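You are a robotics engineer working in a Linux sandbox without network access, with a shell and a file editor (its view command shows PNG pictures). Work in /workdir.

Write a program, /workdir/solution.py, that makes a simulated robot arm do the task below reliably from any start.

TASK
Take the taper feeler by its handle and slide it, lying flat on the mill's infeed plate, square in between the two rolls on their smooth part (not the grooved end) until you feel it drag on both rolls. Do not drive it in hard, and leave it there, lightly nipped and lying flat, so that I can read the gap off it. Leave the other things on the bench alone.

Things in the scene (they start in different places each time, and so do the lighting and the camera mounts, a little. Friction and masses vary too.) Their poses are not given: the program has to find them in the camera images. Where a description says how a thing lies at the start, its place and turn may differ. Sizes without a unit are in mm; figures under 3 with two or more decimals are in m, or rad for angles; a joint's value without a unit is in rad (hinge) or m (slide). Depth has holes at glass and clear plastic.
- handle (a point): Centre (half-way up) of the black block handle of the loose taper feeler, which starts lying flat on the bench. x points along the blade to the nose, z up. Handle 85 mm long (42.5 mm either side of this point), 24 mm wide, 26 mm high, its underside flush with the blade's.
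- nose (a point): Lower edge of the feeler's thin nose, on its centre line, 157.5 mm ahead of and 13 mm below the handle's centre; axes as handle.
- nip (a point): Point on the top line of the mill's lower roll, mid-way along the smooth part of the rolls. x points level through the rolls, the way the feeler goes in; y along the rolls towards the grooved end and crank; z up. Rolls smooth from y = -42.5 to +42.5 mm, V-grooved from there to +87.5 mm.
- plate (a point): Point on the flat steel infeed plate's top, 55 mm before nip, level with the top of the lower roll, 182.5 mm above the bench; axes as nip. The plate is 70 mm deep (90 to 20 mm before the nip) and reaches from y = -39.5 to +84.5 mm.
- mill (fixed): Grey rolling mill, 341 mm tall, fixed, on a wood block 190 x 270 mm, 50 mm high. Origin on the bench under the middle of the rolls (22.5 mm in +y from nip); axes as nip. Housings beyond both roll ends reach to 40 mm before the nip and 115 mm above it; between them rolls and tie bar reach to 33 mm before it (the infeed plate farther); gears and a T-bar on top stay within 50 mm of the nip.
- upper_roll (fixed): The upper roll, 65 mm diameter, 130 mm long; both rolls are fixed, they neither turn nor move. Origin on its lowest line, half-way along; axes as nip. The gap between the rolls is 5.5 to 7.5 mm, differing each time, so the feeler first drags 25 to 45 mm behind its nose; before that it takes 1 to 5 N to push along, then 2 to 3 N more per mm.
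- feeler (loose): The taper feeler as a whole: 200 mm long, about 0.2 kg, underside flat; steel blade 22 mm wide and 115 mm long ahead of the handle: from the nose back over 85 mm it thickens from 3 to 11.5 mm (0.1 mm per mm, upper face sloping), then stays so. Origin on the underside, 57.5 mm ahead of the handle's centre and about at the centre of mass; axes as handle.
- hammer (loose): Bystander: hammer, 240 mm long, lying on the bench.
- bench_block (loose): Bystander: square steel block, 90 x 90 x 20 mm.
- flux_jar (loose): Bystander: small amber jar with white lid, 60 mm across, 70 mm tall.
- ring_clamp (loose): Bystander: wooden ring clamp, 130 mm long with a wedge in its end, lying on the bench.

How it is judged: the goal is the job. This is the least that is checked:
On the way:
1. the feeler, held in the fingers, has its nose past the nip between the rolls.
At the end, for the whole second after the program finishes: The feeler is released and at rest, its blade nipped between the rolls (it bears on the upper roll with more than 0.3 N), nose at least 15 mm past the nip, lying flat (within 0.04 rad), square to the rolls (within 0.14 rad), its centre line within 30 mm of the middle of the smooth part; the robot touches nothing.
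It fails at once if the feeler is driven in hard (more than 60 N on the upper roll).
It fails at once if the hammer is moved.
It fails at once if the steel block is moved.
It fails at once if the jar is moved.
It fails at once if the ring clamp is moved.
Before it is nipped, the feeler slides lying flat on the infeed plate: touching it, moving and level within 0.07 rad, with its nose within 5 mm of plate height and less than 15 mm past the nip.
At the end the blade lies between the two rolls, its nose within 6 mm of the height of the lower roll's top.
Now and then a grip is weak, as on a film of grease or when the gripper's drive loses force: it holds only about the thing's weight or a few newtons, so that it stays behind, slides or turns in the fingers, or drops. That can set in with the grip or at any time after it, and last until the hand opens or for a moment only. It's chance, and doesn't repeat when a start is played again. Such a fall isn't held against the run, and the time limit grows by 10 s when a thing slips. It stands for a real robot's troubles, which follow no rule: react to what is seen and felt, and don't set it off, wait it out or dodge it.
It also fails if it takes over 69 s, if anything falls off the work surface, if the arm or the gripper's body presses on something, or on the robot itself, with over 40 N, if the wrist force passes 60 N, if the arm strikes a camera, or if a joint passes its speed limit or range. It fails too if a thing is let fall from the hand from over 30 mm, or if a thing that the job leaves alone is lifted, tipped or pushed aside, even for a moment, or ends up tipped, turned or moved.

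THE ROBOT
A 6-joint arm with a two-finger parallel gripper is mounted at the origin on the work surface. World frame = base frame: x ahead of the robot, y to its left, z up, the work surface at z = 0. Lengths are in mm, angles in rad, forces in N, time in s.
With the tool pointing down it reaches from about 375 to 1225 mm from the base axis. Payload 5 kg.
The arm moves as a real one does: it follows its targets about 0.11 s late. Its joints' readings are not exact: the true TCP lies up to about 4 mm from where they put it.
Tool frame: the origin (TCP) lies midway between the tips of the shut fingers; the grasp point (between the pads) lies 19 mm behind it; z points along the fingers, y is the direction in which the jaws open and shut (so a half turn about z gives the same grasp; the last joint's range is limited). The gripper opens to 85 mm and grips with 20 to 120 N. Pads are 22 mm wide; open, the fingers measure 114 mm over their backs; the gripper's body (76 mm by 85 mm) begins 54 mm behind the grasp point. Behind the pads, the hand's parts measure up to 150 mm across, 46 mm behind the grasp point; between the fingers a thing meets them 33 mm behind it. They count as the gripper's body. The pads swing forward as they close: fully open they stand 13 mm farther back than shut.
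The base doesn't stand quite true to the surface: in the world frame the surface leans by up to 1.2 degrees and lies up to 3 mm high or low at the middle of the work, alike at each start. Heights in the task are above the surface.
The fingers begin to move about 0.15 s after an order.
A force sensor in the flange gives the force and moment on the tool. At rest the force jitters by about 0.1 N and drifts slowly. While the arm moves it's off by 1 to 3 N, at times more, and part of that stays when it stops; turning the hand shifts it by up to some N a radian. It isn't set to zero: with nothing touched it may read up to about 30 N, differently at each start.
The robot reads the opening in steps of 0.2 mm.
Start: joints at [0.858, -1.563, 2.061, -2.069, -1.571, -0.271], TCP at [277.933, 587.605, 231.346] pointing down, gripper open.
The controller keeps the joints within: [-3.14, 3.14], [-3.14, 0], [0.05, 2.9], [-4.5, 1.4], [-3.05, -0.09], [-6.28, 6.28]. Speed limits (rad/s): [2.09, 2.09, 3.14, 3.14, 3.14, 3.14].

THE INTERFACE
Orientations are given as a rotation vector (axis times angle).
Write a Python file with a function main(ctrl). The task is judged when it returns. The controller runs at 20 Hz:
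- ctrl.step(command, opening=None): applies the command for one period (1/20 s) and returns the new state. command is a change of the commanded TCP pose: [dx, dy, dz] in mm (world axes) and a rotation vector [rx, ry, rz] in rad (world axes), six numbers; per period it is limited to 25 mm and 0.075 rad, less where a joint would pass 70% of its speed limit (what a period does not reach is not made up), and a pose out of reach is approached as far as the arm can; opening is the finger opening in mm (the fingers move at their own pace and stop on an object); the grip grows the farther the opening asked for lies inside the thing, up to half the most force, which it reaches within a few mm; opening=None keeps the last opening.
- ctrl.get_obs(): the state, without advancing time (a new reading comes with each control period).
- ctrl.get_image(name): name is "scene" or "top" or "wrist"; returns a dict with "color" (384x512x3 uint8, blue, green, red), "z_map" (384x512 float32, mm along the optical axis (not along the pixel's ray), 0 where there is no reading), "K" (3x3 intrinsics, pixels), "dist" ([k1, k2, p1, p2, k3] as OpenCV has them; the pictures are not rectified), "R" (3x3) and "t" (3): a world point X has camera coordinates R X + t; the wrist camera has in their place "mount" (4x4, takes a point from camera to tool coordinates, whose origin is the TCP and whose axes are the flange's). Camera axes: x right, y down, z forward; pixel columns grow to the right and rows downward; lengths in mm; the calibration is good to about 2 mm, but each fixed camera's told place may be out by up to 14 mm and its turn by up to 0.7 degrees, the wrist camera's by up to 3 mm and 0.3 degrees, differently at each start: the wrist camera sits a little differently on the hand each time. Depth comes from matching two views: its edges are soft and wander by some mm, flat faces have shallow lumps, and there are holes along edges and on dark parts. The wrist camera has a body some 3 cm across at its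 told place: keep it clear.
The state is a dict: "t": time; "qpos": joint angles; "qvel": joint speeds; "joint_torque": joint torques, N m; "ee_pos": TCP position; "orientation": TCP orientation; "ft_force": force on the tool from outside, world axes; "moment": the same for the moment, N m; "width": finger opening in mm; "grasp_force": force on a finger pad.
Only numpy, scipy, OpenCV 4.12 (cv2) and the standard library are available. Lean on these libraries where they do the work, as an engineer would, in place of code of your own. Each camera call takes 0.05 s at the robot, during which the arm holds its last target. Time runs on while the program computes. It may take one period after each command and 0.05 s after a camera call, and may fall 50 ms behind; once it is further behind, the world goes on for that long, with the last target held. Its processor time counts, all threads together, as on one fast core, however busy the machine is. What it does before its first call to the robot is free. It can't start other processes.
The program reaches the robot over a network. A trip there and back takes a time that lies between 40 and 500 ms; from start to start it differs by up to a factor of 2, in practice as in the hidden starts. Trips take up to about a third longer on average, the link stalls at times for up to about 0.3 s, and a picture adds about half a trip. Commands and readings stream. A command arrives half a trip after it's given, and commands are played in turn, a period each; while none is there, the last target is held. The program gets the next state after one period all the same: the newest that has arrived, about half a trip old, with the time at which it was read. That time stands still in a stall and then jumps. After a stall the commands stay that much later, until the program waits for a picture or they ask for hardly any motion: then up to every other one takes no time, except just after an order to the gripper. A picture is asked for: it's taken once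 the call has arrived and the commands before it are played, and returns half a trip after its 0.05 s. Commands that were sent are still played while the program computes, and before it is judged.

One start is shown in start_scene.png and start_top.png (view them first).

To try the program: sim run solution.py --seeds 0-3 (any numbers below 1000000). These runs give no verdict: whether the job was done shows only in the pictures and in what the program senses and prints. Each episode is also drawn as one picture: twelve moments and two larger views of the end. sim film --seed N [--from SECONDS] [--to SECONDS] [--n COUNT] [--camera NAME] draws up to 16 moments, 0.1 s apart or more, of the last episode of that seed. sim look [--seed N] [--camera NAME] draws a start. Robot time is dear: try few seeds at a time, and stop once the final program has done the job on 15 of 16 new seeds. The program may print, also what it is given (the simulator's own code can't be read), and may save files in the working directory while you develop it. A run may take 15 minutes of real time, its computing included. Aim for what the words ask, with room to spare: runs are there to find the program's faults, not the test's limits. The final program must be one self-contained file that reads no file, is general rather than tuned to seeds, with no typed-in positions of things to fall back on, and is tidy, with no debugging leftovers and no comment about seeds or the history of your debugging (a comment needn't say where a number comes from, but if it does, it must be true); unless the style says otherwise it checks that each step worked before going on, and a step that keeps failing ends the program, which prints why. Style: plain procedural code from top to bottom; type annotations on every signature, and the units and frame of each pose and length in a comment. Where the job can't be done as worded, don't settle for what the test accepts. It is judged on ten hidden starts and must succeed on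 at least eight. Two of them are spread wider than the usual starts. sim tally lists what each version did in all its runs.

View /workdir/start_scene.png

View /workdir/start_top.png

```bash
cd /workdir; ls -la; sim --help; sim run --help; sim look --help; sim film --help; nproc; python3 -c "import cv2,scipy;print(cv2.__version__,scipy.__version__)"
```

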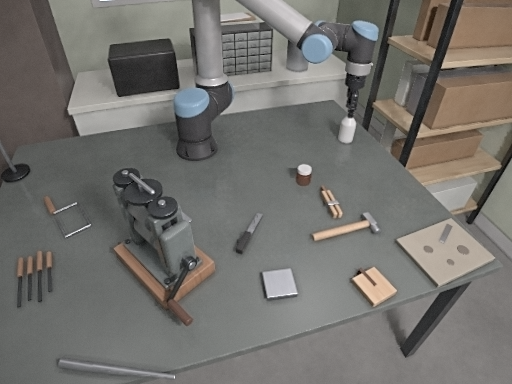

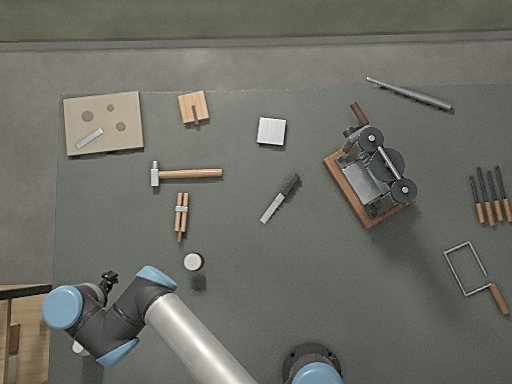

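```text
total 548
drwxr-xr-x  3 agent agent   4096 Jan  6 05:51 .
drwxr-xr-x 23 root  root    4096 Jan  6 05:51 ..
drwxr-xr-x  2 agent agent   4096 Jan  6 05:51 pics
-rw-r--r--  1 agent agent 263713 Jan  1  1970 start_scene.png
-rw-r--r--  1 agent agent 282549 Jan  1  1970 start_top.png
usage: sim [-h] {run,look,film,tally} ...

positional arguments:
  {run,look,film,tally}

options:
  -h, --help            show this help message and exit
usage: sim run [-h] [--seeds SEEDS] [--film] program

positional arguments:
  program

options:
  -h, --help     show this help message and exit
  --seeds SEEDS
  --film
usage: sim look [-h] [--seed SEED] [--camera CAMERA]

options:
  -h, --help       show this help message and exit
  --seed SEED
  --camera CAMERA
usage: sim film [-h] [--seed SEED] [--from START] [--to STOP] [--n N]
                [--camera CAMERA]

options:
  -h, --help       show this help message and exit
  --seed SEED
  --from START
  --to STOP
  --n N
  --camera CAMERA
4
4.12.0 1.16.1
```

```bash
cd /workdir; ls pics; mkdir -p data; for s in 1 2 3 4 5 6 7 8; do sim look --seed $s --camera top; done; sim look --seed 1 --camera wrist; ls pics; sim tally
```

```text
picture: /workdir/pics/look_1.png
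picture: /workdir/pics/look_2.png
picture: /workdir/pics/look_3.png
picture: /workdir/pics/look_4.png
picture: /workdir/pics/look_5.png
picture: /workdir/pics/look_6.png
picture: /workdir/pics/look_7.png
picture: /workdir/pics/look_8.png
picture: /workdir/pics/look_9.png
look_1.png
look_2.png
look_3.png
look_4.png
look_5.png
look_6.png
look_7.png
look_8.png
look_9.png
no runs yet
```

```bash
cd /workdir; python3 -c "
import cv2,numpy as np
im=[cv2.imread(f'pics/look_{i}.png') for i in range(1,10)]
print([i.shape for i in im])
im=[cv2.resize(i,(512,384)) for i in im]
cv2.imwrite('m.png',np.vstack([np.hstack(im[i:i+3]) for i in (0,3,6)]))"
```

View /workdir/m.png

```text
[(384, 512, 3), (384, 512, 3), (384, 512, 3), (384, 512, 3), (384, 512, 3), (384, 512, 3), (384, 512, 3), (384, 512, 3), (384, 512, 3)]
```

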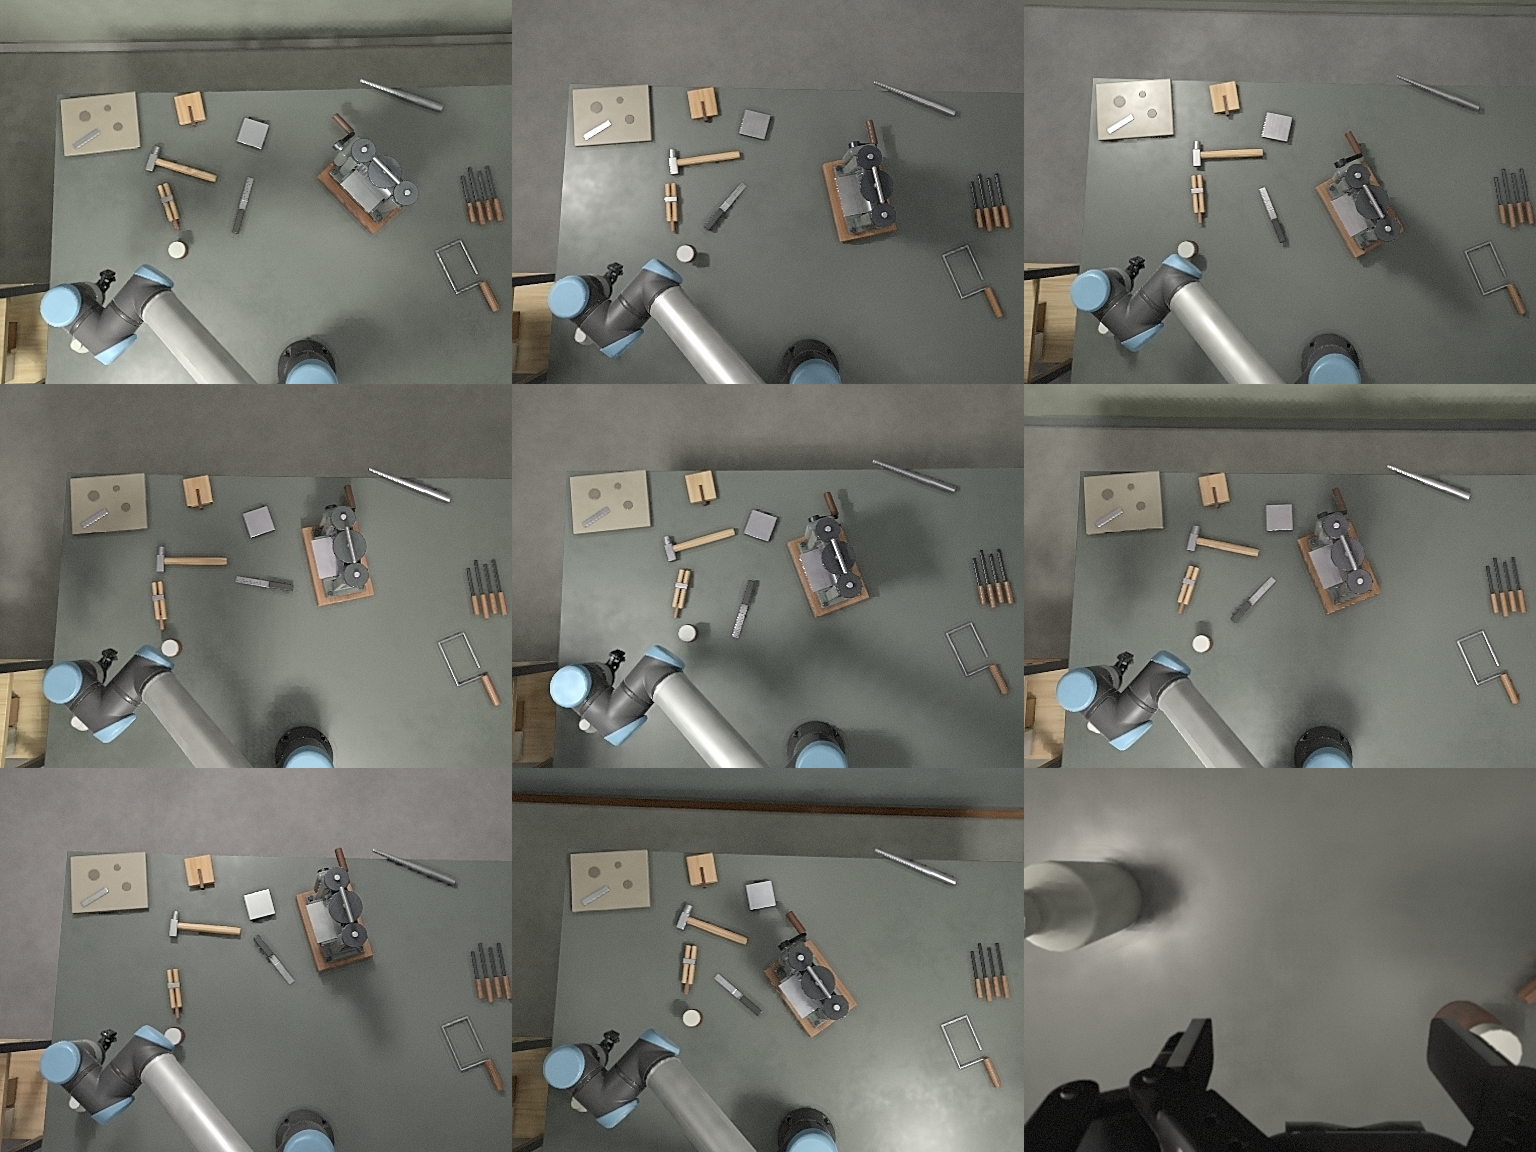

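```bash
cd /workdir; cat > grab.py <<'E'
import numpy as np, pickle, glob
def main(ctrl):
    d={'obs':ctrl.get_obs()}
    for n in ('top','scene','wrist'):
        d[n]=ctrl.get_image(n); print(n, ctrl.get_obs()['t'])
    n=len(glob.glob('/workdir/data/g*.pkl'))
    pickle.dump(d,open(f'/workdir/data/g{n}.pkl','wb'))
    np.set_printoptions(precision=3,suppress=True)
    if n==0:
        print(d['obs'])
        for k in ('top','scene','wrist'):
            print(k,{a:b for a,b in d[k].items() if a not in('color','z_map')})
E
sim run grab.py --seeds 0; sim run grab.py --seeds 1;  ls data
```

```text
seed 0: ran (1.94 s)
  peaks (forces smoothed over 0.04 s; joint_speed as a share of its limit): {'wrist_N': 0.04, 'joint_speed': 0.0}
  printed:
    top 0.1667
    scene 0.3833
    wrist 0.5917
    {'t': 0.0, 'qpos': array([ 0.858, -1.563,  2.061, -2.069, -1.571, -0.271]), 'qvel': array([ 0.002, -0.001, -0.004, -0.001, -0.003, -0.   ]), 'joint_torque': array([ -0.507, -41.848, -41.455,  -4.139,  -0.019,   0.009]), 'ee_pos': array([277.932, 587.602, 231.344]), 'orientation': array([-2.654, -1.681, -0.   ]), 'ft_force': array([  6.555,  12.332, -20.639]), 'moment': array([ 0.29 , -0.377, -0.132]), 'grasp_force': 0.0, 'width': 85.47}
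    top {'K': array([[506.355,   0.   , 267.186],
           [  0.   , 506.355, 187.544],
           [  0.   ,   0.   ,   1.   ]]), 'dist': array([0.043, 0.   , 0.   , 0.   , 0.   ]), 'R': array([[-0.013, -1.   , -0.003],
           [-0.993,  0.013, -0.116],
           [ 0.116,  0.002, -0.993]]), 't': array([ 116.711,  599.234, 1658.686])}
    scene {'K': array([[333.098,   0.   , 254.188],
           [  0.   , 333.098, 198.312],
           [  0.   ,   0.   ,   1.   ]]), 'dist': array([-0.077,  0.   ,  0.   ,  0.   ,  0.   ]), 'R': array([[ 0.314,  0.949,  0.008],
           [ 0.667, -0.214, -0.714],
           [-0.676,  0.23 , -0.7  ]]), 't': array([-298.777, -258.862, 1524.79 ])}
    wrist {'K': array([[357.232,   0.   , 252.517],
           [  0.   , 357.232, 193.3  ],
           [  0.   ,   0.   ,   1.   ]]), 'dist': array([-0.004,  0.   ,  0.   ,  0.   ,  0.   ]), 'mount': array([[  -0.   ,   -0.966,   -0.258,   64.793],
           [   1.   ,   -0.   ,    0.   ,  -18.735],
           [  -0.   ,   -0.258,    0.966, -142.106],
           [   0.   ,    0.   ,    0.   ,    1.   ]])}
1 run
seed 1: ran (1.97 s)
  peaks (forces smoothed over 0.04 s; joint_speed as a share of its limit): {'wrist_N': 0.04, 'joint_speed': 0.0}
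  printed:
    top 0.1583
    scene 0.3833
    wrist 0.6083
1 run
g0.pkl
g1.pkl
```

```bash
cd /workdir; for s in 2 3 4 5 7 8; do sim run grab.py --seeds $s >/dev/null; done; cat > an.py <<'E'
import numpy as np,pickle,cv2
def cloud(im,R=None,t=None):
    h,w=im['z_map'].shape
    uv=np.stack(np.meshgrid(np.arange(w),np.arange(h)),-1).reshape(-1,1,2).astype(np.float32)
    xy=cv2.undistortPoints(uv,im['K'],im['dist']).reshape(h,w,2)
    P=np.dstack([xy,np.ones((h,w))])*im['z_map'][...,None]
    W=(P-im['t'])@im['R']
    W[im['z_map']==0]=np.nan
    return W
if __name__=='__main__':
  rows=[]
  for i in (0,3):
    d=pickle.load(open(f'data/g{i}.pkl','rb'))
    W=cloud(d['top'])
    z=W[...,2]
    def cm(z,a,b):
        v=cv2.applyColorMap(np.clip((np.nan_to_num(z)-a)/(b-a)*255,0,255).astype(np.uint8),cv2.COLORMAP_TURBO); v[np.isnan(z)]=0; return v
    s=np.s_[70:290,200:450]
    rows.append(cv2.resize(np.hstack([d['top']['color'][s],cm(z,-20,50)[s],cm(z,0,350)[s]]),None,fx=2.5,fy=2.5,interpolation=cv2.INTER_NEAREST))
  cv2.imwrite('m.png',np.vstack(rows))
E
python3 an.py
```

View /workdir/m.png

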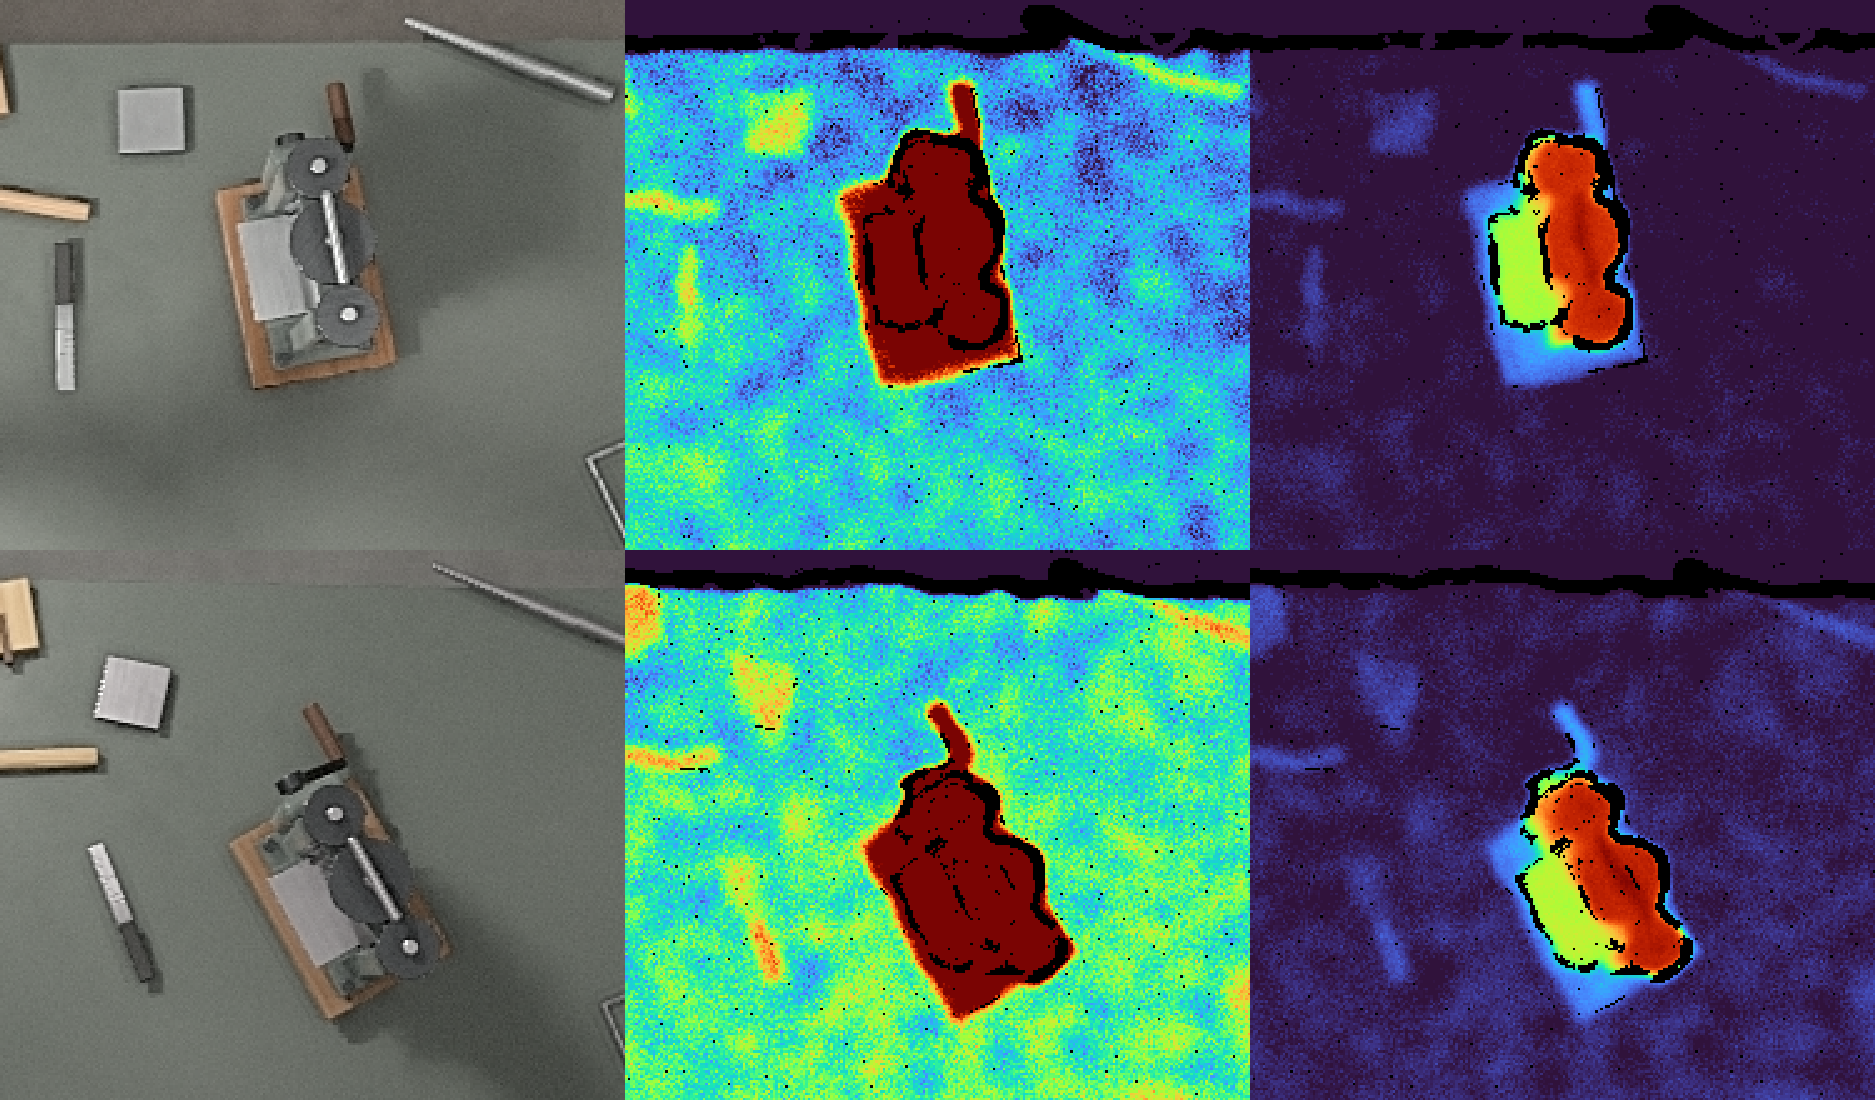

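```bash
cd /workdir; cat > an2.py <<'E'
import numpy as np,pickle,cv2,time
from an import cloud
from scipy.optimize import least_squares
rows=[]
for i in range(8):
    d=pickle.load(open(f'data/g{i}.pkl','rb'));im=d['top']
    W=cloud(im);P=W.reshape(-1,3);P=P[np.isfinite(P[:,0])]
    Q=P[(abs(P[:,2])<45)&(P[:,0]>200)][::20]
    c=least_squares(lambda c:Q[:,:2]@c[:2]+c[2]-Q[:,2],[0,0,0],loss='cauchy',f_scale=5).x
    print(i,c,c[:2]@[600,0]+c[2],Q.min(0),Q.max(0))
    xs=np.arange(950,250,-3.);ys=np.arange(700,-700,-3.)
    X,Y=np.meshgrid(xs,ys,indexing='ij');G=np.dstack([X,Y,X*c[0]+Y*c[1]+c[2]+15])
    uv=cv2.projectPoints(G.reshape(-1,3),cv2.Rodrigues(im['R'])[0],im['t'],im['K'],im['dist'])[0].reshape(*X.shape,2).astype(np.float32)
    rows.append(cv2.remap(im['color'],uv,None,cv2.INTER_LINEAR))
cv2.imwrite('m.png',cv2.resize(np.vstack([np.hstack(rows[i:i+2]) for i in (0,2,4,6)]),None,fx=1.7,fy=1.7))
E
python3 an2.py
```

View /workdir/m.png

```text
0 [-0.01190608  0.00683939  5.63661495] -1.507031089991849 [ 200.0173539  -742.77349844  -41.24727294] [972.69475705 945.12142537  44.76987892]
1 [-0.00964496  0.01584107  7.5570136 ] 1.7700346313051218 [ 200.23695063 -725.89839432  -44.78765853] [947.85770473 976.16652087  44.97524169]
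2 [-1.12935629e-03  8.19483301e-03  1.21008542e+01] 11.423240397893089 [ 200.28486866 -738.1736055   -42.20337488] [984.45156818 960.01123948  44.97656087]
3 [-8.31084241e-03 -3.52924457e-03  1.12272109e+01] 6.240705444475957 [ 200.10296262 -718.05393321  -44.83271455] [961.20492296 952.09809265  44.7398154 ]
4 [-1.08075580e-02  6.81711998e-03 -7.10731444e+00] -13.591849233239945 [ 200.42945649 -722.25170973  -43.72404548] [948.96823226 978.80779482  43.98218809]
5 [-0.00877624  0.00488357 -0.16595535] -5.431698787783356 [ 200.02425024 -754.04527611  -44.81802238] [960.59651783 973.63112811  44.34524896]
6 [9.30402096e-04 3.24912995e-03 1.56277135e+00] 2.121012604370689 [ 200.14580693 -693.94745964  -43.77401226] [963.08602888 965.26276392  44.26647331]
7 [-0.00801168  0.00411353  3.23950829] -1.5674988994549315 [ 200.14303949 -758.23011664  -40.38229435] [960.24563972 950.12172077  44.76187062]
```

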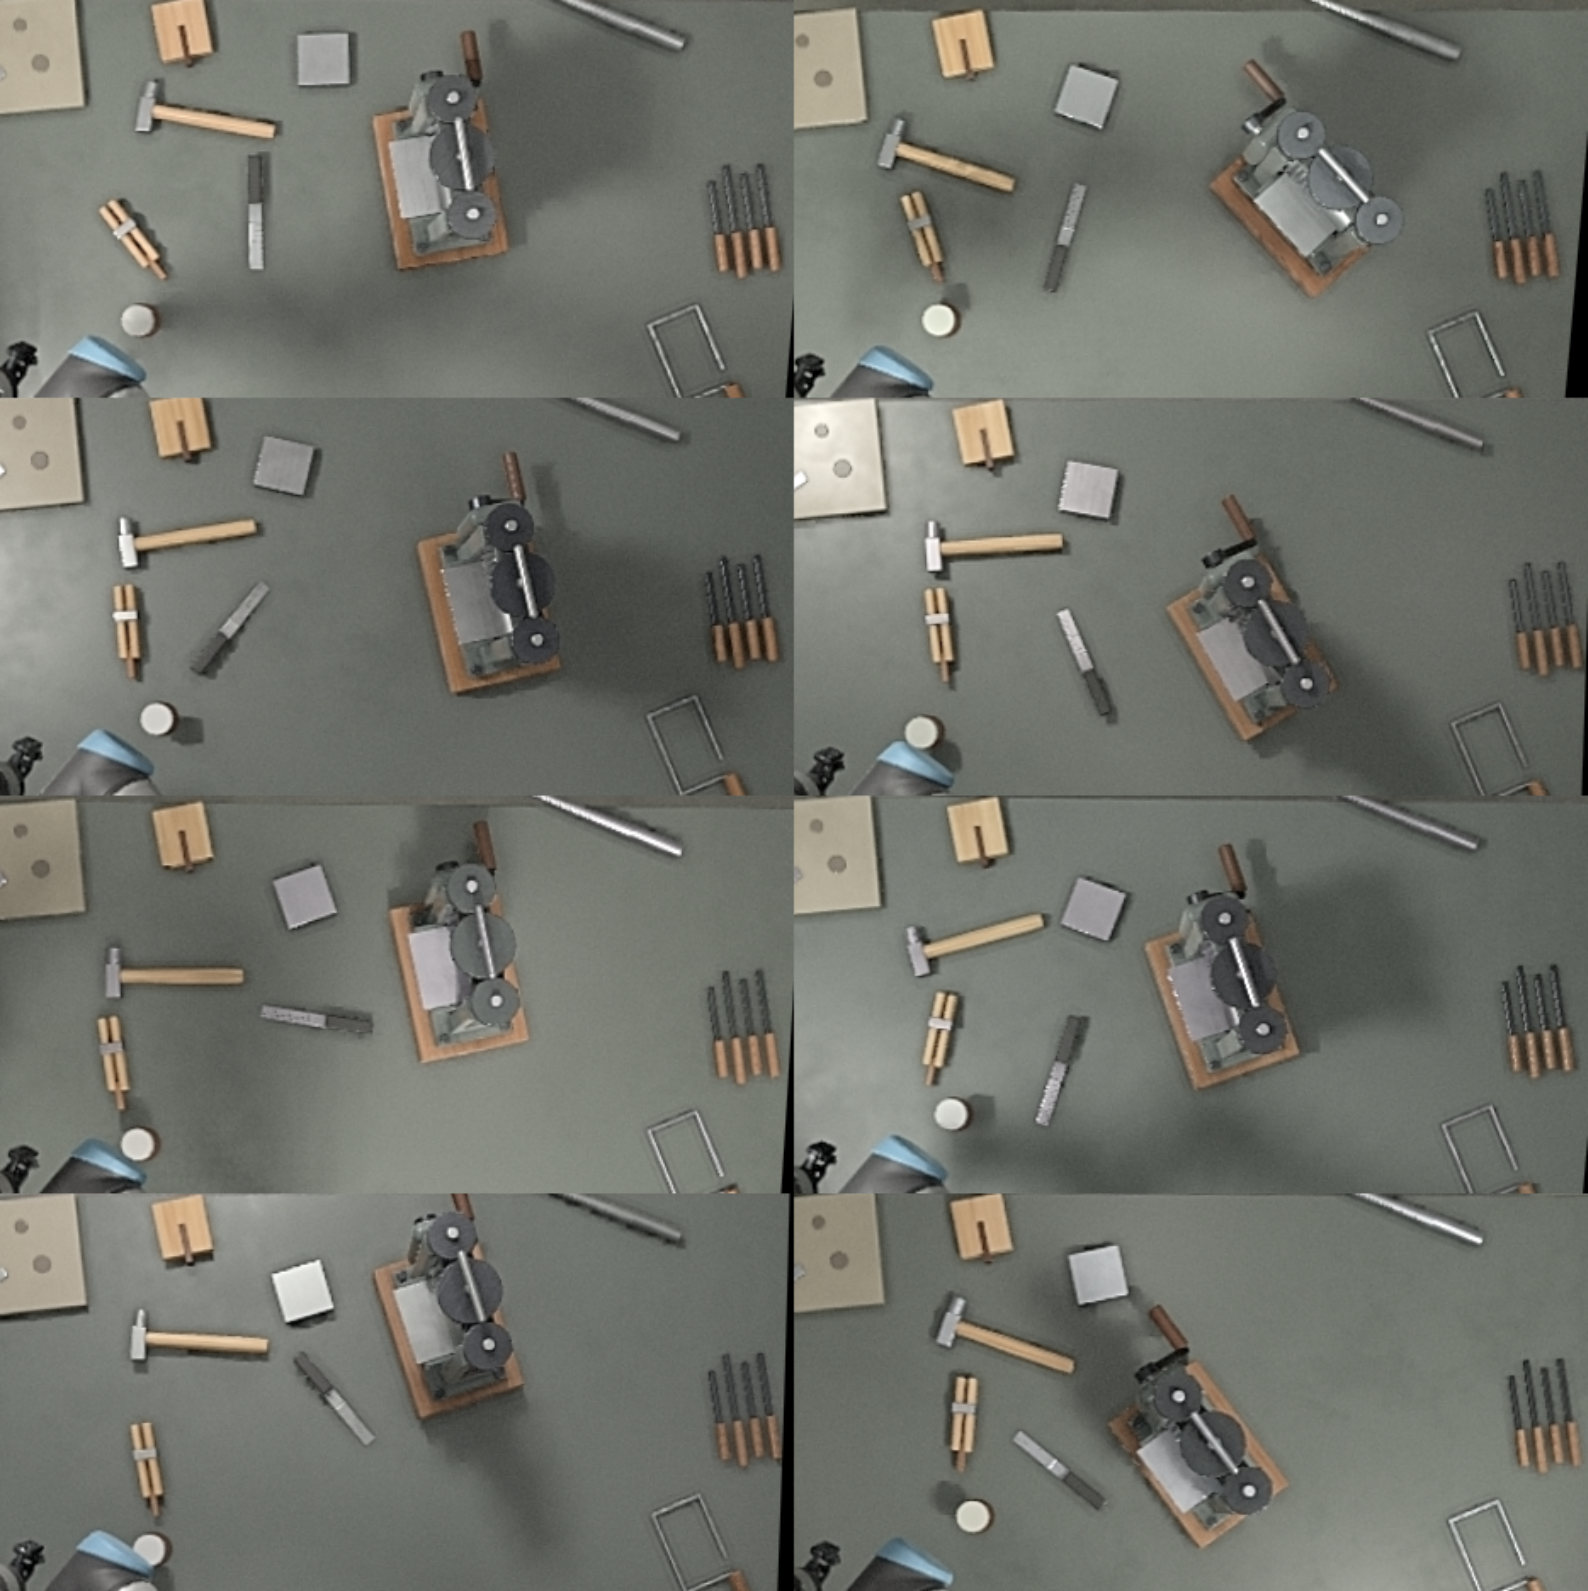

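```bash
cd /workdir; cat > core.py <<'E'
import cv2, numpy as np, time
from scipy.optimize import least_squares
from scipy.spatial.transform import Rotation
def frame(x,y,z,yaw=0.,tilt=0.):
    T=np.eye(4);T[:3,:3]=Rotation.from_euler('ZY',[yaw,tilt]).as_matrix();T[:3,3]=x,y,z;return T
def apply(T,p): return p@T[:3,:3].T+T[:3,3]
def cam_points(im):
    v,u=np.nonzero(im['z_map'])
    xy=cv2.undistortPoints(np.column_stack([u,v]).astype(np.float32)[:,None],im['K'],im['dist'])[:,0]
    return np.column_stack([xy,np.ones(len(u))])*im['z_map'][v,u,None],im['color'][v,u]
def plane(P,scale):
    P=P[::max(1,len(P)//3000)]
    a,b,c=least_squares(lambda c:P[:,:2]@c[:2]+c[2]-P[:,2],[0,0,np.median(P[:,2])],loss='cauchy',f_scale=scale).x
    T=np.eye(4);T[:3,:3]=Rotation.from_rotvec([b,-a,0]).as_matrix();T[2,3]=c;return T
def top_cloud(im):
    C=np.eye(4);C[:3,:3]=im['R'];C[:3,3]=im['t']
    P,col=cam_points(im);P=apply(np.linalg.inv(C),P)
    B=plane(P[abs(P[:,2])<45],5.)
    return apply(np.linalg.inv(B),P),col,B
def raster(P,vals,lo,shape,cell):
    ij=np.round((P[:,:2]-lo)/cell).astype(int)
    ok=((ij>=0)&(ij<shape)).all(1)
    k=np.ravel_multi_index(ij[ok].T,shape);n=shape[0]*shape[1]
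    cnt=np.maximum(np.bincount(k,minlength=n),1)
    return [(np.bincount(k,v[ok],n)/cnt).reshape(shape).astype(np.float32) for v in vals]
def search(P,parts,lo,hi,cell,yaws):
    """parts: (values per point, [(x0,x1,y0,y1,weight)])"""
    shape=tuple(np.ceil((np.array(hi)-lo)/cell).astype(int))
    maps=raster(P,[p[0] for p in parts],lo,shape,cell)
    r=int(max(np.abs(np.array(p[1])[:,:4]).max() for p in parts)*1.25/cell)
    g=np.mgrid[-r:r+1,-r:r+1]*cell
    out=[]
    for yaw in yaws:
        x=g[0]*np.cos(yaw)+g[1]*np.sin(yaw);y=g[1]*np.cos(yaw)-g[0]*np.sin(yaw)
        s=0
        for m,(_,boxes) in zip(maps,parts):
            k=0
            for x0,x1,y0,y1,w in boxes:
                b=(x>=x0)&(x<=x1)&(y>=y0)&(y<=y1);k=k+b*(w/b.sum())
            s=s+cv2.filter2D(m,-1,k.astype(np.float32),borderType=cv2.BORDER_CONSTANT)
        out.append(s)
    return np.array(out)
def coarse(im):
    P,col,B=top_cloud(im);z=P[:,2]
    lo=np.array([200.,-600]);hi=[1000,600]
    yaws=np.arange(0,2*np.pi,np.pi/24)
    S=search(P,[(abs(z-50)<18,[(-95,-85,-135,135,1),(-95,95,-135,-110,.5),(-125,-105,-135,135,-.5)]),(abs(z-182.5)<22,[(-90,-50,-62,62,1)]),(abs(z-320)<35,[(-35,35,-120,120,1),(-90,-60,-120,120,-.5),(60,90,-120,120,-.5)])],lo,hi,8.,yaws)
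    k,i,j=np.unravel_index(S.argmax(),S.shape);mill=(*(lo+8*np.array([i,j])),yaws[k],S.max())
    # feeler
    L=np.log(im['color'].astype(np.float32)+5);bg=np.log(cv2.medianBlur(im['color'],31).astype(np.float32)+5)
    D=(L-bg)[im['z_map']>0];lum=D.mean(1);grey=abs(D[:,2]-D[:,0])<.2
    tint=D[:,[0,2]].mean(1)-D[:,1]
    low=z<42
    dark=np.clip(-lum/.3,0,1)*grey*low
    bright=np.clip(lum/.25+tint/.1,0,1)*grey*low
    bump=np.clip(z/15,-1,2)
    S=search(P,[(dark,[(-40,40,-10,10,1),(-40,40,18,30,-.4),(-40,40,-30,-18,-.4)]),(bright,[(46,155,-9,9,1),(46,155,16,28,-.5),(46,155,-28,-16,-.5)]),(bump,[(-40,40,-10,10,.6),(-40,40,25,40,-.3),(-40,40,-40,-25,-.3)])],lo,hi,4.,yaws)
    res=[]
    for n in range(2):
        k,i,j=np.unravel_index(S.argmax(),S.shape);res.append((*(lo+4*np.array([i,j])),yaws[k],S.max()));S[:,max(i-12,0):i+12,max(j-12,0):j+12]=0
    return mill,res,B
def fk(q):
    d=[162.5,0,0,133.3,99.7,99.6];a=[0,-425,-392.2,0,0,0];al=[np.pi/2,0,0,np.pi/2,-np.pi/2,0]
    T=frame(0,0,0,np.pi);o=[]
    for i in range(6):
        X=np.eye(4);X[:3,:3]=Rotation.from_rotvec([al[i],0,0]).as_matrix();X[0,3]=a[i]
        T=T@frame(0,0,d[i],q[i])@X;o.append(T)
    return o
if __name__=='__main__':
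    import pickle
    np.set_printoptions(precision=2,suppress=True)
    for i in range(8):
        d=pickle.load(open(f'data/g{i}.pkl','rb'));t=time.process_time()
        m,f,B=coarse(d['top']);print(np.array(m),np.array(f[0]),np.array(f[1]),round(time.process_time()-t,2), apply(np.linalg.inv(frame(m[0],m[1],0,m[2])),np.array([*f[0][:2],0])))
    for T in fk(d['obs']['qpos']):print(T[:3,3])
E
python3 core.py
```

```text
[624.   -80.     4.84   2.5 ] [632.   252.     3.14   2.27] [ 932.   -344.      4.32    1.23] 1.56 [-328.12   51.27    0.  ]
[ 592.   -200.      5.5     2.48] [472.   240.     6.02   2.5 ] [ 856.   -440.      1.05    1.45] 1.45 [-395.98  226.27    0.  ]
[ 584.   -168.      4.97    2.5 ] [496.   332.     5.63   2.27] [ 932.   -340.      4.45    1.4 ] 1.31 [-505.74   44.41    0.  ]
[ 512.   -112.      5.24    2.5 ] [432.   164.     0.39   2.6 ] [480.   176.     0.52   1.43] 1.33 [-279.02   68.72    0.  ]
[ 632.   -112.      4.97    2.53] [552.    88.     1.44   2.24] [ 856.   -456.      1.05    1.28] 1.46 [-213.89  -25.51    0.  ]
[592.   -56.     5.11   2.59] [516.   212.     2.75   2.3 ] [ 912.   -348.      4.45    1.21] 1.69 [-276.68   32.34    0.  ]
[712.   -88.     4.97   2.63] [636.   148.     3.8    2.24] [ 924.   -348.      4.45    1.33] 1.71 [-247.63  -12.33    0.  ]
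[496.    -8.     5.37   2.54] [428.   188.     0.92   2.6 ] [624.   -28.     0.52   1.19] 1.49 [-196.89   65.37    0.  ]
[  0.    0.  162.5]
[  2.08   2.41 587.49]
[227.42 263.1  400.18]
[126.58 350.27 400.18]
[191.78 425.7  400.19]
[191.78 425.71 300.59]
```

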